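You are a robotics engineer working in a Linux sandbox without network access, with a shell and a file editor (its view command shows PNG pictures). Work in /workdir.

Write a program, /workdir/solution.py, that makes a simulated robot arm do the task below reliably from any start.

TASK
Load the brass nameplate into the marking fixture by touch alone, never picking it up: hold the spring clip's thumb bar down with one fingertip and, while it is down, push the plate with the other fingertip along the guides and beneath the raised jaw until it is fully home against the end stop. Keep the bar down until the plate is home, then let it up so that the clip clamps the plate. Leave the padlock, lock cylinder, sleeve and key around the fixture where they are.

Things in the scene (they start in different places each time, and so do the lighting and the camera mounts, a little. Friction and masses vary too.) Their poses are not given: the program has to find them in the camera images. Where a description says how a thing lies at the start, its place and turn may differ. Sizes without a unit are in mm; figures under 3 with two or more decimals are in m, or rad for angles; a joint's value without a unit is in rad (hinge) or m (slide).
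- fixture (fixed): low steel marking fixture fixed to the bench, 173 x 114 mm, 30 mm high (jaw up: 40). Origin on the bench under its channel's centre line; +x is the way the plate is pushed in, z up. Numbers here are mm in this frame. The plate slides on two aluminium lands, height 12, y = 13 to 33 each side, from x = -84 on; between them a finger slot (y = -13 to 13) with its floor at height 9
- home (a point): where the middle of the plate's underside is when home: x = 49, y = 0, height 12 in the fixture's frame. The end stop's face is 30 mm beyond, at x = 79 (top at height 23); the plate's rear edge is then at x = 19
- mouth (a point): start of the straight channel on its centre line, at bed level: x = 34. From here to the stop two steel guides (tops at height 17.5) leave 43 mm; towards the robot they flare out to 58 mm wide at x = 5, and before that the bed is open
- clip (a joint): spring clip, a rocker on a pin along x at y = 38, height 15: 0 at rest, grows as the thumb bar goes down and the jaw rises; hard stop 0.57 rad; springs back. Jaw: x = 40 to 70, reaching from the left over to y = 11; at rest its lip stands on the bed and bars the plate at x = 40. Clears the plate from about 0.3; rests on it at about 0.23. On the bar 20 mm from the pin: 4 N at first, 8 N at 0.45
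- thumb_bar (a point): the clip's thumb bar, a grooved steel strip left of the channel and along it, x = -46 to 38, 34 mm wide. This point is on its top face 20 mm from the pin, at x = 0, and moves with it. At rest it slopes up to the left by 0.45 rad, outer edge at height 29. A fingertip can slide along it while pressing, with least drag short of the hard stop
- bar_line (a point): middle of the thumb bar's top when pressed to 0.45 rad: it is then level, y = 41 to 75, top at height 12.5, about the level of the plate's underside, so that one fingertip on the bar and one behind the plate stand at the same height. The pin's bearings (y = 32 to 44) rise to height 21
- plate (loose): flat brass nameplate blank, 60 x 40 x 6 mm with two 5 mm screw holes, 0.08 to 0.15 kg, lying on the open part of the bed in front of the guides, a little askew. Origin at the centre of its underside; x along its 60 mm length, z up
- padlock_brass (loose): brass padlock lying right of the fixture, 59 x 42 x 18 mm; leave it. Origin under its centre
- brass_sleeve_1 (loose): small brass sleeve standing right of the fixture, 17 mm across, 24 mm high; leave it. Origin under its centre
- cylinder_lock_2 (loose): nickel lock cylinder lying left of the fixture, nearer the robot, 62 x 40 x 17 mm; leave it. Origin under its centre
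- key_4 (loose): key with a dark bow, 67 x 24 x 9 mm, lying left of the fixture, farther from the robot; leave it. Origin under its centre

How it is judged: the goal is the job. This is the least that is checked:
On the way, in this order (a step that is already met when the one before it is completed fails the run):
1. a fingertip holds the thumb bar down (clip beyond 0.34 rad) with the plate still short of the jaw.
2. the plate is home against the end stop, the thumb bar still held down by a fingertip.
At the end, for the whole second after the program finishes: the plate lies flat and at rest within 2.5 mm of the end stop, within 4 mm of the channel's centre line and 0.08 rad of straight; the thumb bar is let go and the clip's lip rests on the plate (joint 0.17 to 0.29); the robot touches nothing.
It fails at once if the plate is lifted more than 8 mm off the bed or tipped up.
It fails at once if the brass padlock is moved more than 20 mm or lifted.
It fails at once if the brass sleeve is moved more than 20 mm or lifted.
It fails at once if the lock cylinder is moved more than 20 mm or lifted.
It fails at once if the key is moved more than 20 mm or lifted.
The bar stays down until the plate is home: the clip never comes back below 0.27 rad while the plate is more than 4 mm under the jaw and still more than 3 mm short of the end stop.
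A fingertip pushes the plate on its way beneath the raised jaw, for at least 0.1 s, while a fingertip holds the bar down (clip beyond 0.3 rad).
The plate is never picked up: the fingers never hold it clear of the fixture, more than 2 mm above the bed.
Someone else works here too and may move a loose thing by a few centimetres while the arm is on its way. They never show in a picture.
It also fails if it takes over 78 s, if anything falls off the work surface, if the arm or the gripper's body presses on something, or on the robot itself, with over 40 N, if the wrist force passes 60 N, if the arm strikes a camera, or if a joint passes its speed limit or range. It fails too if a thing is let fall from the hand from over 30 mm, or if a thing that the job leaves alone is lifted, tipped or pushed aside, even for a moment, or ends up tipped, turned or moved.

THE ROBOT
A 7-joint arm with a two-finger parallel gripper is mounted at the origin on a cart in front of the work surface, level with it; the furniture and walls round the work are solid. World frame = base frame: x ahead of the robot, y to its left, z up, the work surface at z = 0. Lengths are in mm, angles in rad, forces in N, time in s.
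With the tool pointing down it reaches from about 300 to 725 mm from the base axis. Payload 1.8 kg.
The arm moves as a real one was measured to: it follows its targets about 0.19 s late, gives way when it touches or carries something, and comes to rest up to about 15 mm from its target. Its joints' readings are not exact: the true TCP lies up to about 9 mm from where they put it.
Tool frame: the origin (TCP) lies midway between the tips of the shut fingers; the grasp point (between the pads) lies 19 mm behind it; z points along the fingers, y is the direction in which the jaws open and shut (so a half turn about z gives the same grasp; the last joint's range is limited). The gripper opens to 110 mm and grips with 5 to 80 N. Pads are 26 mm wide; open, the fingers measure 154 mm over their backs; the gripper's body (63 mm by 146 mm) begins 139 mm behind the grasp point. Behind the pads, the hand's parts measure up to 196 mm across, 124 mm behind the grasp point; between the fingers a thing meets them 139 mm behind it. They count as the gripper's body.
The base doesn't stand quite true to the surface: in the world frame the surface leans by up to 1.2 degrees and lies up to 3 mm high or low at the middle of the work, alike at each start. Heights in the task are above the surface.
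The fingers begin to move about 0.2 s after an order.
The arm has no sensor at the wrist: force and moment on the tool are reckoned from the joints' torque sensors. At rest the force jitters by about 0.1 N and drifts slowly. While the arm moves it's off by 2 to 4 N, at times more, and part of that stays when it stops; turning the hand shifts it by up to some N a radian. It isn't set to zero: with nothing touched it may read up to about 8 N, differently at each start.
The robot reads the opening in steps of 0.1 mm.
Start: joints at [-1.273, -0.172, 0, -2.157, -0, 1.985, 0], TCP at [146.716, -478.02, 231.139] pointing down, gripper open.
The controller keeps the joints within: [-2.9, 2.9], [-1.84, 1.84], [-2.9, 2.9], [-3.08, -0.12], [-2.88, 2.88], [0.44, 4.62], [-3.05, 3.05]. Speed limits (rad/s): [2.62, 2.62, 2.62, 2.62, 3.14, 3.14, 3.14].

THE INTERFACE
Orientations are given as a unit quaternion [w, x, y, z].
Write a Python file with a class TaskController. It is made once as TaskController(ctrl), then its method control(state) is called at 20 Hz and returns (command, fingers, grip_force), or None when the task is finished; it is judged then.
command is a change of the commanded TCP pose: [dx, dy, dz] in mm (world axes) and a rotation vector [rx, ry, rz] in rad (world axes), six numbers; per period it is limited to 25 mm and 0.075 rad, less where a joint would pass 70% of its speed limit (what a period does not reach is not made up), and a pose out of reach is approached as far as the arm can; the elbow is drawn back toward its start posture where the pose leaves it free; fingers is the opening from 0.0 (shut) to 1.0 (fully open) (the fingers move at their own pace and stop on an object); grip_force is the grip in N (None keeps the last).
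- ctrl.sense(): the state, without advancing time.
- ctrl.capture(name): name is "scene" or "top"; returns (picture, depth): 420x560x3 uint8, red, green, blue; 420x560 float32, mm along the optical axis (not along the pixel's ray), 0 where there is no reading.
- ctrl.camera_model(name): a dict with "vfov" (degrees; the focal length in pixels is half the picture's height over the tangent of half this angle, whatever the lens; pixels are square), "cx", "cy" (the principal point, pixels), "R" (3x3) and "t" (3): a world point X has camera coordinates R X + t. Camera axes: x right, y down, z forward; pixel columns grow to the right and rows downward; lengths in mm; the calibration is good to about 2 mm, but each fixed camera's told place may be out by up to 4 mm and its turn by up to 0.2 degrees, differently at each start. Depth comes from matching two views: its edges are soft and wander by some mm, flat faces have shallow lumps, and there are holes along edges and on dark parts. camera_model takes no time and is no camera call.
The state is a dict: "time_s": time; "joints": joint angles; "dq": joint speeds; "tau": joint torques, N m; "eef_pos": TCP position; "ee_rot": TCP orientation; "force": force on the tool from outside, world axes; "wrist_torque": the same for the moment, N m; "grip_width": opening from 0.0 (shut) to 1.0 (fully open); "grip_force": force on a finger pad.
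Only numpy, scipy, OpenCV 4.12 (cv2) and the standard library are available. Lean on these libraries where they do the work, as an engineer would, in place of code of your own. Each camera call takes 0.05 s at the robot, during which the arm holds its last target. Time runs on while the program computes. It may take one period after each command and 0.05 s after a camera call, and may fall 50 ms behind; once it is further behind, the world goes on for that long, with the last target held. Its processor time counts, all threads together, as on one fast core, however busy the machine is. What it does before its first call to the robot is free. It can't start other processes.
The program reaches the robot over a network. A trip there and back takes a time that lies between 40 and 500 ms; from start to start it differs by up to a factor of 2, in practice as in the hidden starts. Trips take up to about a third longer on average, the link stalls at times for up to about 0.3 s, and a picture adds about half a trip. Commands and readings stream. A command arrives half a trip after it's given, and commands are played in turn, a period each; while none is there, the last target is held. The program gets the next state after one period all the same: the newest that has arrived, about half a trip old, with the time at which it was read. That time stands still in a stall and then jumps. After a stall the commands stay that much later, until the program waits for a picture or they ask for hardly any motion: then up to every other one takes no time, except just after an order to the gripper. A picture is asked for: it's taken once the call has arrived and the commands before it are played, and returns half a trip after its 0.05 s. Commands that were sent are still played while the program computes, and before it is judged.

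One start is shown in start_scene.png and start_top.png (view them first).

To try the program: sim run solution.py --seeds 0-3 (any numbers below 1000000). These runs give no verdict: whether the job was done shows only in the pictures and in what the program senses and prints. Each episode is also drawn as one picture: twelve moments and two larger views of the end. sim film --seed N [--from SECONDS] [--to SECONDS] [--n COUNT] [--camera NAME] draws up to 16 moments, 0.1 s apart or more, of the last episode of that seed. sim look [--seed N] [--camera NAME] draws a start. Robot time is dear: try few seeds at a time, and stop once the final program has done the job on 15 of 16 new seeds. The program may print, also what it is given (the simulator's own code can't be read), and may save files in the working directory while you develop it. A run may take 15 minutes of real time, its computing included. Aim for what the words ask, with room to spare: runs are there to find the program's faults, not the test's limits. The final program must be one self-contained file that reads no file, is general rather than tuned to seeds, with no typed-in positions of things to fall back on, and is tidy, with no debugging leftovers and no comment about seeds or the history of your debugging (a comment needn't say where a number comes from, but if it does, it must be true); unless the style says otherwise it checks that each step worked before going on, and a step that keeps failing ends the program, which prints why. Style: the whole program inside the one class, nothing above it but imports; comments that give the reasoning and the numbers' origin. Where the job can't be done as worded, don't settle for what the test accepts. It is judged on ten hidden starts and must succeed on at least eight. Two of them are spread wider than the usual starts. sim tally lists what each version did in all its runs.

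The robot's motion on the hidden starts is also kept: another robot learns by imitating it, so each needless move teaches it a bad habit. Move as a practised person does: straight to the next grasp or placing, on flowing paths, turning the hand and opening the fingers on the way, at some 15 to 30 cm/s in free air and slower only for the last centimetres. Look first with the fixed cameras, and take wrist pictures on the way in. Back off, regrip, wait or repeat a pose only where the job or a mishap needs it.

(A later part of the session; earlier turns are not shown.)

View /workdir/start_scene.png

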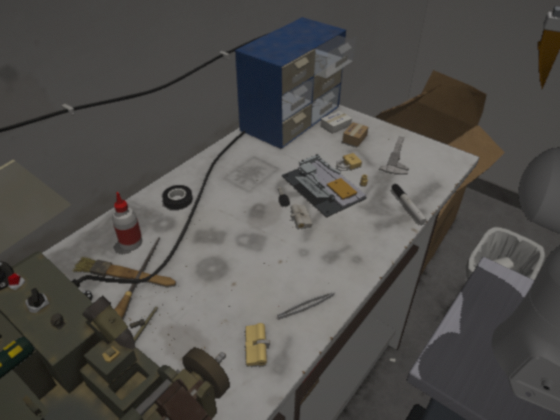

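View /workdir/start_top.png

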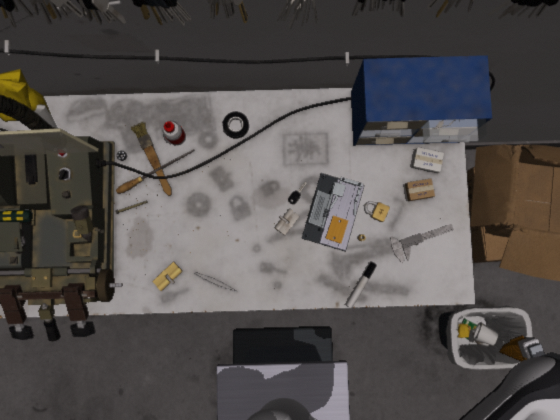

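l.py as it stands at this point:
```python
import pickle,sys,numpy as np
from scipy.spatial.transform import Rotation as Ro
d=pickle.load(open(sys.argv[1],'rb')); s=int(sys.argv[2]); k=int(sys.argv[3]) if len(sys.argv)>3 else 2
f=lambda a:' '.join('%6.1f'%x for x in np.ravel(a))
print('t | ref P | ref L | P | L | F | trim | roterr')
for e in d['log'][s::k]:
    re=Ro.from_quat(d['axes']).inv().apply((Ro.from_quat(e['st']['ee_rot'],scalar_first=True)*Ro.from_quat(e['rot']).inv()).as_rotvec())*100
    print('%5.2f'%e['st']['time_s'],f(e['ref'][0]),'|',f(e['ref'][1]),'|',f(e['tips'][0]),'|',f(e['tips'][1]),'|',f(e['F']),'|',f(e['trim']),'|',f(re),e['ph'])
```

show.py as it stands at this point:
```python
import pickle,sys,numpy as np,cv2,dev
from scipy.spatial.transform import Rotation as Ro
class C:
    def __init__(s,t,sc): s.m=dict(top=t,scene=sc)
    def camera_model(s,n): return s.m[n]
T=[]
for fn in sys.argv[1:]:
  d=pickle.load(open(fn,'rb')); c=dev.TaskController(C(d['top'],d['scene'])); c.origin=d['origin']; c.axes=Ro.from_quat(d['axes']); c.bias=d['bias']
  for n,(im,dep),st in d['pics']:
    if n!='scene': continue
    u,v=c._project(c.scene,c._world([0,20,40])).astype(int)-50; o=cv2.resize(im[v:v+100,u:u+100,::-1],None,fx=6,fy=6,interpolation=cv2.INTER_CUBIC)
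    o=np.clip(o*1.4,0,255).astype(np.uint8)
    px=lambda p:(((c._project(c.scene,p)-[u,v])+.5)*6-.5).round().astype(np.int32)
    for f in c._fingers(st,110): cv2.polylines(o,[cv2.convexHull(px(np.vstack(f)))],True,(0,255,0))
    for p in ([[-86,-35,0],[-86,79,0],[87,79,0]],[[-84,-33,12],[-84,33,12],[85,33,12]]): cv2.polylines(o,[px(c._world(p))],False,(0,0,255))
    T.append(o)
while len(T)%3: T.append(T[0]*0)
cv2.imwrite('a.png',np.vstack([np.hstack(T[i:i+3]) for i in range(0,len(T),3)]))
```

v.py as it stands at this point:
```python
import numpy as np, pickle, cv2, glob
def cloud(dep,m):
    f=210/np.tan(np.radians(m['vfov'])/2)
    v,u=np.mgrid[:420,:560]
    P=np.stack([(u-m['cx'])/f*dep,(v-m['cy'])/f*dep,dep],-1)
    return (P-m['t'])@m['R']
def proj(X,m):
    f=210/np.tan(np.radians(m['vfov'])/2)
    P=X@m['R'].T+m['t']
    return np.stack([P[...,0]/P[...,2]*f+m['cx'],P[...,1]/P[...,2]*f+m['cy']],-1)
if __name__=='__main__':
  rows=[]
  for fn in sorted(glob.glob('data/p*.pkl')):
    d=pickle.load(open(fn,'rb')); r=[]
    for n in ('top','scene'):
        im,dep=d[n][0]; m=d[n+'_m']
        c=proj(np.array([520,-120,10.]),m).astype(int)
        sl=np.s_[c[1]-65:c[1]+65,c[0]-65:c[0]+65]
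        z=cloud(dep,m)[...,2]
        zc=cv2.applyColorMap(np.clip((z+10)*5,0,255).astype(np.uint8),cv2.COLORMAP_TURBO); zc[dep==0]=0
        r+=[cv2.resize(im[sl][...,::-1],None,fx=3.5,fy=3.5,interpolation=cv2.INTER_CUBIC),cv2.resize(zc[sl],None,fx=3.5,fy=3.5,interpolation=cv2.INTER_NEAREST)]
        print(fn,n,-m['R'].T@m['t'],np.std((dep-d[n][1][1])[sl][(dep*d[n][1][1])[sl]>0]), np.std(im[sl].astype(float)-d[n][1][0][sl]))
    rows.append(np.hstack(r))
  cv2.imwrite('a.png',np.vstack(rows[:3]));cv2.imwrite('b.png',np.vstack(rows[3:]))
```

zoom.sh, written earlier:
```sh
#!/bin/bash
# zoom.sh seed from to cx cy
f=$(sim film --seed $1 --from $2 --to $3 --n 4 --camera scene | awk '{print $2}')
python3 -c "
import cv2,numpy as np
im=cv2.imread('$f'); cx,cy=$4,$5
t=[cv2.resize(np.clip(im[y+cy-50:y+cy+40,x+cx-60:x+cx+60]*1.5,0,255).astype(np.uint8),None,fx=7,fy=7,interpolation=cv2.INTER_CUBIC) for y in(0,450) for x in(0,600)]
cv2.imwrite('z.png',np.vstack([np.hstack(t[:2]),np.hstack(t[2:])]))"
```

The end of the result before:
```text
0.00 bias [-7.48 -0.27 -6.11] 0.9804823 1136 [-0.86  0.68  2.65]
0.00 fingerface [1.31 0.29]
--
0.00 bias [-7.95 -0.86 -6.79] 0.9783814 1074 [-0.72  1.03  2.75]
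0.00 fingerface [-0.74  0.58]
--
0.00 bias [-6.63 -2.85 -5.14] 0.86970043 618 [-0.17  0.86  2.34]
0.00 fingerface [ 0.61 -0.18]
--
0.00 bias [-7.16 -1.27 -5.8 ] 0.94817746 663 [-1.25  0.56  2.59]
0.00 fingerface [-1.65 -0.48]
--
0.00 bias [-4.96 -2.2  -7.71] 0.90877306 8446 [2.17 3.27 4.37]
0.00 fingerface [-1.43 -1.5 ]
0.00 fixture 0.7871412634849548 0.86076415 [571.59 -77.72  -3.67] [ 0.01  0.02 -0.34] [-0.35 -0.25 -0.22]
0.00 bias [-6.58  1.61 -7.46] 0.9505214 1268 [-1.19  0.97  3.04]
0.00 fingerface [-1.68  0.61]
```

```bash
cd /workdir; sim run dev.py --seeds 0-2 | tee o.txt; python3 l.py $(grep -o 'data/r.*pkl' o.txt|head -1) 55 3 | head -80
```

```text
seed 0: ran (13.5 s, 0.25 s of it while the program computed)
  peaks (forces smoothed over 0.04 s; joint_speed as a share of its limit): {'wrist_N': 16.21, 'joint_speed': 0.21}
  printed:
    0.00 fixture 0.7871412634849548 0.86076415 [571.59 -77.72  -3.67] [ 0.01  0.02 -0.34] [-0.35 -0.25 -0.22]
    0.00 plate (2197.79345703125, np.float64(-36.0), np.float64(1.0), np.float64(0.0))
    cpu 0.85
    4.25 bias [-6.59  1.64 -7.92] 0.9226915 1261 [-1.09  1.22  3.5 ]
    4.25 fingerface [-1.21  1.58]
    4.25 plate (2002.95458984375, np.float64(-37.0), np.float64(1.0), np.float64(0.06981317007977318))
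    cpu 0.12
    9.84 stall [21.86  3.3   5.03 26.61 58.98  1.96] 59.86139627823904 [-15.15   1.72   4.92]
    11.85 plate (1381.83984375, np.float64(48.0), np.float64(0.0), np.float64(0.0))
    The plate is home and clamped.
    cpu 0.08
    data/r63440.pkl
seed 1: ran (14.36 s, 0.26 s of it while the program computed)
  peaks (forces smoothed over 0.04 s; joint_speed as a share of its limit): {'wrist_N': 19.76, 'joint_speed': 0.21}
  printed:
    0.00 fixture 0.848882794380188 0.8634099 [542.51 -29.91  -6.34] [0.01 0.01 0.31] [ 0.04 -0.08 -0.01]
    0.00 plate (2363.48876953125, np.float64(-40.0), np.float64(-7.0), np.float64(-0.03490658503988659))
    cpu 0.92
    4.47 bias [-0.19  1.59 -9.1 ] 0.96757615 1098 [1.92 3.79 5.8 ]
    4.47 fingerface [ 1.59 -1.34]
    4.47 plate (1982.6458740234375, np.float64(-39.0), np.float64(-5.0), np.float64(0.03490658503988659))
    cpu 0.11
    10.57 stall [22.   -3.04  7.14 26.42 56.62  4.15] 73.85146721969753 [-10.95   4.12   7.51]
    12.56 plate (1380.203125, np.float64(51.0), np.float64(-6.0), np.float64(-0.03490658503988659))
    The plate is home and clamped.
    cpu 0.06
    data/r34159.pkl
seed 2: ran (13.9 s, 0.26 s of it while the program computed)
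  peaks (forces smoothed over 0.04 s; joint_speed as a share of its limit): {'wrist_N': 17.78, 'joint_speed': 0.19}
  printed:
    0.00 fixture 0.7411908507347107 0.8955277 [511.32 -66.11  -5.73] [ 0.01  0.02 -0.28] [-0.53  0.36 -0.1 ]
    0.00 plate (2345.6142578125, np.float64(-38.0), np.float64(2.0), np.float64(-0.06981317007977318))
    cpu 0.93
    4.34 bias [ -3.42   6.91 -10.59] 0.9345232 1318 [-0.91  1.33  3.56]
    4.34 fingerface [0.31 0.74]
    4.34 plate (2272.60009765625, np.float64(-39.0), np.float64(1.0), np.float64(-0.06981317007977318))
    cpu 0.1
    10.08 stall [21.21 -3.3   4.76 25.12 58.17  1.95] 62.525821830666885 [-12.93   1.94   4.56]
    12.09 plate (1473.6123046875, np.float64(49.0), np.float64(1.0), np.float64(0.0))
    The plate is home and clamped.
    cpu 0.05
    data/r78323.pkl
seed 0 drawn, picture: /workdir/pics/film_11_0.png
seed 1 drawn, picture: /workdir/pics/film_11_1.png
seed 2 drawn, picture: /workdir/pics/film_11_2.png
3 run
t | ref P | ref L | P | L | F | trim | roterr
 3.41    0.0    0.0    0.0 |    0.0    0.0    0.0 |  -87.8   -4.2   75.4 |  -39.3   52.1   73.6 |   -2.2    2.2   -3.0 |    0.0    0.0    0.0    0.0    0.0    0.0 |   -0.3   -1.7   -2.0 _approach
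 3.56    0.0    0.0    0.0 |    0.0    0.0    0.0 |  -84.2    0.6   67.8 |  -35.9   57.1   65.9 |   -1.9    2.7   -2.9 |    0.0    0.0    0.0    0.0    0.0    0.0 |   -0.1   -1.2   -2.1 _approach
 3.71    0.0    0.0    0.0 |    0.0    0.0    0.0 |  -81.8    2.7   61.9 |  -33.6   59.3   59.7 |   -1.1    2.6   -3.2 |    0.0    0.0    0.0    0.0    0.0    0.0 |    0.0   -0.6   -2.2 _approach
 3.84    0.0    0.0    0.0 |    0.0    0.0    0.0 |  -80.3    2.9   58.1 |  -32.1   59.6   55.7 |   -1.2    2.0   -2.8 |    0.0    0.0    0.0    0.0    0.0    0.0 |   -0.0   -0.2   -1.9 _approach
 4.00  -83.7   -0.6   46.5 |  -36.0   56.5   43.6 |  -85.4    1.2   47.4 |  -37.5   58.0   44.8 |   -2.3    3.1   -2.3 |    2.3    1.3   -0.1    1.6    1.9    0.3 |   -0.2    0.0   -1.5 _press
 4.38  -81.9    0.1   46.0 |  -34.1   57.1   43.1 |  -83.5   -0.8   46.4 |  -35.9   56.3   43.5 |   -1.4    3.4   -3.5 |    2.2    1.3   -0.1    1.6    1.9    0.3 |   -0.9   -0.2   -0.8 _press
 4.55  -79.1    1.2   43.4 |  -31.1   58.0   40.6 |  -83.3   -1.0   46.4 |  -35.7   56.2   43.4 |   -1.4    3.6   -3.1 |    2.1    1.4   -0.1    1.5    1.9    0.3 |   -1.1   -0.2   -0.4 _press
 4.70  -76.8    2.0   39.0 |  -28.6   58.8   36.2 |  -82.3   -1.8   46.5 |  -34.8   55.3   43.4 |   -2.1    3.5   -3.0 |    1.9    1.6   -0.1    1.3    2.1    0.3 |   -1.4   -0.3   -0.2 _press
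 4.85  -76.2    2.2   33.3 |  -28.0   59.0   30.5 |  -80.6   -2.1   46.0 |  -33.0   55.0   42.8 |   -1.7    2.7   -3.3 |    1.8    2.1   -0.2    1.2    2.6    0.3 |   -1.8   -0.4   -0.1 _press
 5.00  -76.2    2.2   26.7 |  -28.0   59.0   24.0 |  -79.4   -1.6   43.6 |  -31.7   55.5   40.3 |   -2.2    2.5   -3.5 |    1.9    2.7   -0.3    1.4    3.2    0.3 |   -2.0   -0.0   -0.0 _press
 5.13  -76.2    2.2   19.6 |  -28.0   59.0   16.9 |  -79.9   -1.0   39.8 |  -32.1   56.1   36.2 |   -1.1    2.1   -2.5 |    2.5    3.5   -0.4    2.2    3.8    0.3 |   -2.2    0.8   -0.0 _press
 5.30  -76.2    2.2   12.5 |  -28.0   59.0    9.9 |  -80.2   -0.1   33.2 |  -32.4   56.9   29.5 |   -0.6    3.0   -2.6 |    3.5    4.1   -0.6    3.2    4.4    0.3 |   -2.4    1.4    0.0 _press
 5.45  -76.2    2.2    5.9 |  -28.0   59.0    3.3 |  -79.0    1.0   26.4 |  -31.2   58.0   22.9 |   -0.8    2.0   -1.8 |    4.2    4.4   -0.8    4.0    4.7    0.3 |   -2.4    1.5   -0.0 _press
 5.58  -76.2    2.2    0.1 |  -28.0   59.0   -2.4 |  -78.2    2.2   20.5 |  -30.3   59.1   17.1 |   -1.7    2.2    0.2 |    4.7    4.5   -1.0    4.5    4.8    0.3 |   -2.2    1.7   -0.0 _press
 5.75  -76.2    2.2   -4.3 |  -28.0   59.0   -6.8 |  -78.0    3.2   16.5 |  -30.1   60.2   13.4 |   -1.8    2.1    1.9 |    5.2    4.4   -1.1    5.0    4.6    0.3 |   -1.9    1.9    0.1 _press
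 5.88  -76.2    2.2   -6.9 |  -28.0   59.0   -9.4 |  -77.8    3.7   13.5 |  -29.9   60.7   10.5 |   -2.2    2.6    2.3 |    5.5    4.1   -1.2    5.5    4.2    0.3 |   -1.7    2.0    0.2 _press
 6.05  -76.2    2.2   -7.5 |  -28.0   59.0  -10.0 |  -77.6    4.0    9.0 |  -29.7   61.0    6.2 |   -3.5    2.6    2.9 |    5.9    3.7   -1.3    5.9    3.8    0.3 |   -1.5    2.2    0.4 _press
 6.19  -75.0    2.2   -7.5 |  -27.3   59.0  -10.0 |  -77.5    3.9    6.1 |  -29.6   60.9    3.3 |   -2.9    2.7    3.0 |    5.9    3.3   -1.3    5.9    3.3    0.3 |   -1.4    2.3   -0.1 _slide
 6.34  -70.4    2.2   -7.5 |  -24.6   59.0  -10.0 |  -77.5    3.7    4.7 |  -29.6   60.7    2.0 |   -2.9    3.2    3.0 |    5.9    3.0   -1.4    5.9    3.0    0.3 |   -1.3    2.4   -2.1 _slide
 6.50  -63.8    2.2   -7.5 |  -20.7   59.0  -10.0 |  -77.4    3.6    4.5 |  -29.6   60.6    1.9 |   -3.1    3.2    3.7 |    5.9    2.7   -1.4    5.9    2.6    0.3 |   -1.2    2.4   -4.8 _slide
 6.65  -57.0    2.2   -7.5 |  -16.8   59.0  -10.0 |  -76.4    3.4    4.3 |  -29.6   60.5    1.9 |   -3.6    3.5    3.3 |    5.9    2.4   -1.4    5.9    2.2    0.3 |   -1.1    2.1   -6.8 _slide
 6.80  -50.3    2.2   -7.5 |  -12.8   59.0  -10.0 |  -73.1    4.0    3.7 |  -28.4   60.9    1.8 |   -7.4    2.6    3.4 |    5.9    2.0   -1.3    5.9    1.8    0.3 |   -0.6    1.5   -8.0 _slide
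 6.93  -43.5    2.3   -7.5 |   -8.8   59.0  -10.0 |  -69.2    4.7    3.0 |  -26.6   61.4    1.5 |   -8.3    2.1    5.7 |    5.9    1.5   -1.1    5.9    1.3    0.3 |    0.2    1.0   -9.4 _slide
 7.09  -36.8    2.5   -7.5 |   -4.9   59.0  -10.0 |  -63.7    5.8    3.5 |  -23.7   62.2    2.5 |   -8.6    1.5    3.9 |    5.9    0.8   -0.8    5.9    0.7    0.3 |    1.2    0.8  -10.1 _slide
 7.25  -30.0    2.8   -7.5 |   -0.9   59.0  -10.0 |  -58.5    6.3    3.6 |  -21.3   62.6    2.5 |   -7.7    1.7    2.9 |    5.9   -0.1   -0.5    5.9   -0.1    0.3 |    1.9    1.2  -10.5 _slide
 7.40  -23.3    3.1   -7.5 |    3.1   59.0  -10.0 |  -53.2    6.6    3.8 |  -18.8   62.8    2.4 |   -7.7    0.9    3.8 |    5.9   -1.0   -0.2    5.9   -0.9    0.3 |    2.1    1.4  -10.9 _slide
 7.55  -16.5    3.3   -7.5 |    7.1   59.0  -10.0 |  -46.8    6.9    4.0 |  -15.1   63.0    2.4 |   -8.0    2.8    3.8 |    5.9   -2.0    0.0    5.9   -1.8    0.3 |    2.2    1.6  -11.4 _slide
 7.69   -9.8    3.3   -7.5 |   11.0   59.0  -10.0 |  -40.6    7.1    4.1 |  -11.6   63.1    2.4 |   -8.0    2.9    3.4 |    5.9   -2.9    0.2    5.9   -2.7    0.3 |    2.2    1.7  -12.2 _slide
 7.85   -3.0    3.3   -7.5 |   15.0   59.0  -10.0 |  -33.8    7.2    4.2 |   -7.8   63.0    2.3 |   -8.2    2.3    4.0 |    5.9   -3.8    0.3    5.9   -3.6    0.3 |    2.2    2.0  -12.5 _slide
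 8.00    3.7    3.3   -7.5 |   19.0   59.0  -10.0 |  -27.3    7.1    4.3 |   -4.1   62.8    2.3 |   -9.4    1.9    4.0 |    5.9   -4.7    0.5    5.9   -4.5    0.3 |    2.2    2.1  -12.9 _slide
 8.15   10.5    3.3   -7.5 |   22.9   59.0  -10.0 |  -20.3    6.9    4.3 |    0.1   62.7    2.3 |   -9.1    2.4    3.7 |    5.9   -5.5    0.6    5.9   -5.4    0.3 |    2.2    2.2  -13.3 _slide
 8.30   17.2    3.3   -7.5 |   26.9   59.0  -10.0 |  -13.2    6.8    4.3 |    4.4   62.6    2.4 |   -9.8    1.6    4.3 |    5.9   -6.3    0.7    5.9   -6.2    0.3 |    2.3    2.2  -13.6 _slide
 8.45   23.8    3.3   -7.5 |   30.7   59.0  -10.0 |   -6.4    6.7    4.4 |    8.5   62.4    2.5 |   -9.8    2.3    4.1 |    5.9   -7.1    0.8    5.9   -6.9    0.3 |    2.4    2.2  -13.8 _slide
 8.60   29.2    3.3   -7.5 |   33.9   59.0  -10.0 |    0.4    6.5    4.5 |   12.5   62.3    2.6 |   -9.1    1.4    2.8 |    5.9   -7.8    0.9    5.9   -7.7    0.3 |    2.6    2.3  -13.1 _slide
 8.74   33.6    3.3   -7.5 |   37.6   59.0  -10.0 |    6.4    6.3    4.6 |   16.0   62.1    2.6 |  -10.1    2.2    3.4 |    5.9   -8.5    1.1    5.9   -8.4    0.3 |    2.7    2.4   -9.9 _slide
 8.90   37.4    3.3   -7.5 |   41.4   59.0  -10.0 |   10.5    6.0    4.6 |   17.5   61.8    2.6 |  -11.8    1.9    3.6 |    5.9   -9.1    1.2    5.9   -9.0    0.3 |    2.7    2.9   -5.5 _slide
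 9.05   41.1    3.3   -7.5 |   45.1   59.0  -10.0 |   12.4    5.8    4.7 |   17.9   61.5    2.5 |  -13.0    0.2    3.6 |    5.9   -9.6    1.2    5.9   -9.6    0.3 |    2.6    3.6   -3.0 _slide
 9.18   44.9    3.3   -7.5 |   48.9   59.0  -10.0 |   15.5    5.0    4.8 |   20.7   60.7    2.5 |  -11.9    1.4    4.5 |    5.9  -10.1    1.3    5.9  -10.1    0.3 |    2.5    3.7   -2.4 _slide
 9.34   48.6    3.3   -7.5 |   52.6   59.0  -10.0 |   21.4    3.7    5.0 |   26.4   59.4    2.7 |  -12.1    3.0    4.1 |    5.9  -10.3    1.3    5.9  -10.3    0.3 |    2.4    3.4   -2.0 _slide
 9.45   52.4    3.3   -7.5 |   56.4   59.0  -10.0 |   21.4    3.7    4.8 |   26.4   59.4    2.3 |  -13.3    2.2    4.3 |    5.9  -10.3    1.4    5.9  -10.3    0.3 |    2.2    4.1   -1.9 _slide
 9.65   56.1    3.3   -7.5 |   60.1   59.0  -10.0 |   21.7    3.5    4.9 |   26.5   59.2    2.1 |  -14.4    1.5    4.6 |    5.9  -10.4    1.3    5.9  -10.4    0.3 |    1.6    5.1   -1.8 _slide
 9.80   59.9    3.3   -7.5 |   63.9   59.0  -10.0 |   21.8    3.4    5.0 |   26.6   59.0    2.0 |  -15.1    1.6    4.4 |    5.9  -10.4    1.2    5.9  -10.4    0.3 |    1.2    5.8   -1.7 _slide
 9.94   51.4    3.3   -7.5 |   55.4   59.0  -10.0 |   22.0    3.2    5.1 |   26.7   58.8    1.9 |  -16.0    1.7    5.5 |    5.9  -10.4    1.0    5.9  -10.4    0.3 |    0.7    6.5   -1.7 _release
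10.10   32.9    3.3   -7.5 |   36.9   59.0  -10.0 |   22.2    2.9    5.1 |   26.8   58.6    1.8 |  -17.8    2.4    5.9 |    5.9  -10.3    0.9    5.9  -10.3    0.3 |    0.1    7.4   -1.6 _release
10.25   14.4    3.3   -5.9 |   18.4   59.0   -8.4 |   22.1    3.0    4.9 |   26.7   58.7    1.5 |  -17.4    1.9    7.3 |    5.9  -10.2    0.7    5.9  -10.2    0.3 |   -0.3    7.9   -1.5 _release
10.40    6.0    3.3    1.8 |   10.0   59.0   -0.7 |   21.3    3.1    4.9 |   25.9   58.8    1.5 |  -11.9    2.4    7.7 |    5.9  -10.2    0.5    5.9  -10.2    0.3 |   -0.6    7.8   -1.4 _release
10.54    6.0    3.3   14.4 |   10.0   59.0   11.9 |   20.8    3.4    4.8 |   25.3   59.1    1.6 |   -8.4    2.4    6.8 |    5.9  -10.1    0.3    5.9  -10.2    0.3 |   -0.7    5.8   -1.2 _release
10.70    6.0    3.3   30.6 |   10.0   59.0   28.1 |   20.3    3.8    5.5 |   24.7   59.5    2.7 |   -3.4    3.3    2.9 |    5.9  -10.2    0.2    5.9  -10.2    0.3 |   -0.4    2.5   -1.0 _release
10.82    6.0    3.3   48.8 |   10.0   59.0   46.3 |   20.0    4.1    9.8 |   24.4   59.8    7.3 |   -3.4    2.8    1.9 |    5.9  -10.4    0.2    5.9  -10.4    0.3 |   -0.1    0.9   -0.8 _release
10.98    6.0    3.3   67.4 |   10.0   59.0   64.9 |   20.8    0.3   19.6 |   25.2   56.0   17.0 |   -3.4    0.9   -4.8 |    5.9  -10.1    0.2    5.9  -10.1    0.3 |   -0.3   -0.2   -0.8 _release
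11.15    6.0    3.3   85.1 |   10.0   59.0   82.6 |   23.1   -5.2   29.9 |   27.6   50.5   27.2 |   -4.2   -0.3   -5.3 |    5.9   -8.5    0.2    5.9   -8.5    0.3 |   -0.6   -1.1   -1.0 _release
11.30    6.0    3.3  100.3 |   10.0   59.0   97.8 |   21.5   -6.9   45.4 |   26.0   48.7   42.6 |   -4.7   -0.0   -4.6 |    5.9   -6.3    0.1    5.9   -6.3    0.3 |   -0.9   -1.2   -1.0 _release
11.44    6.0    3.3  111.4 |   10.0   59.0  108.9 |   19.3   -7.1   63.8 |   23.7   48.5   61.0 |   -3.9    0.0   -4.6 |    5.9   -3.9    0.1    5.9   -3.9    0.3 |   -1.1   -1.2   -0.8 _release
11.60    6.0    3.3  117.1 |   10.0   59.0  114.6 |   18.4   -6.1   84.2 |   22.7   49.5   81.4 |   -4.5    0.1   -2.7 |    5.9   -1.7   -0.0    5.9   -1.7    0.3 |   -1.3   -1.4   -0.5 _release
11.75    6.0    3.3  117.5 |   10.0   59.0  115.0 |   18.3   -4.0   99.5 |   22.4   51.6   96.7 |   -3.4   -0.5   -3.8 |    5.9    0.1   -0.1    5.9    0.2    0.3 |   -1.4   -1.6   -0.2 _release
```

```bash
cd /workdir; python3 show.py data/r63440.pkl data/r34159.pkl data/r78323.pkl; cat > b.py <<'E'
import pickle,numpy as np,cv2
from v import *
from scipy.spatial.transform import Rotation as Ro
T=[]
for fn in('r63440','r34159','r78323'):
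    d=pickle.load(open('data/%s.pkl'%fn,'rb')); _,(im,dep),st=d['pics'][2]; R=Ro.from_quat(st['ee_rot'],scalar_first=True)
    z,y=np.mgrid[-240:20:.33,-100:100:.33]; x=np.where(z<-150,-25,-13)
    X=R.apply(np.c_[x.ravel(),y.ravel(),z.ravel()])+st['eef_pos']+d['bias']
    uv=proj(X,d['scene']).reshape(*z.shape,2).astype(np.float32); o=np.clip(cv2.remap(im,uv,None,cv2.INTER_CUBIC)[...,::-1]*1.7,0,255).astype(np.uint8).copy()
    for zz in(0,-120,-158,-230): cv2.line(o,(0,int((zz+240)/.33)),(606,int((zz+240)/.33)),(0,255,0))
    for yy in(-73,73): cv2.line(o,(int((yy+100)/.33),0),(int((yy+100)/.33),300),(0,255,0))
    T.append(o)
cv2.imwrite('b.png',np.hstack(T))
E
python3 b.py; ./zoom.sh 0 6.4 9.9 285 215
```

View /workdir/a.png

View /workdir/b.png

View /workdir/z.png

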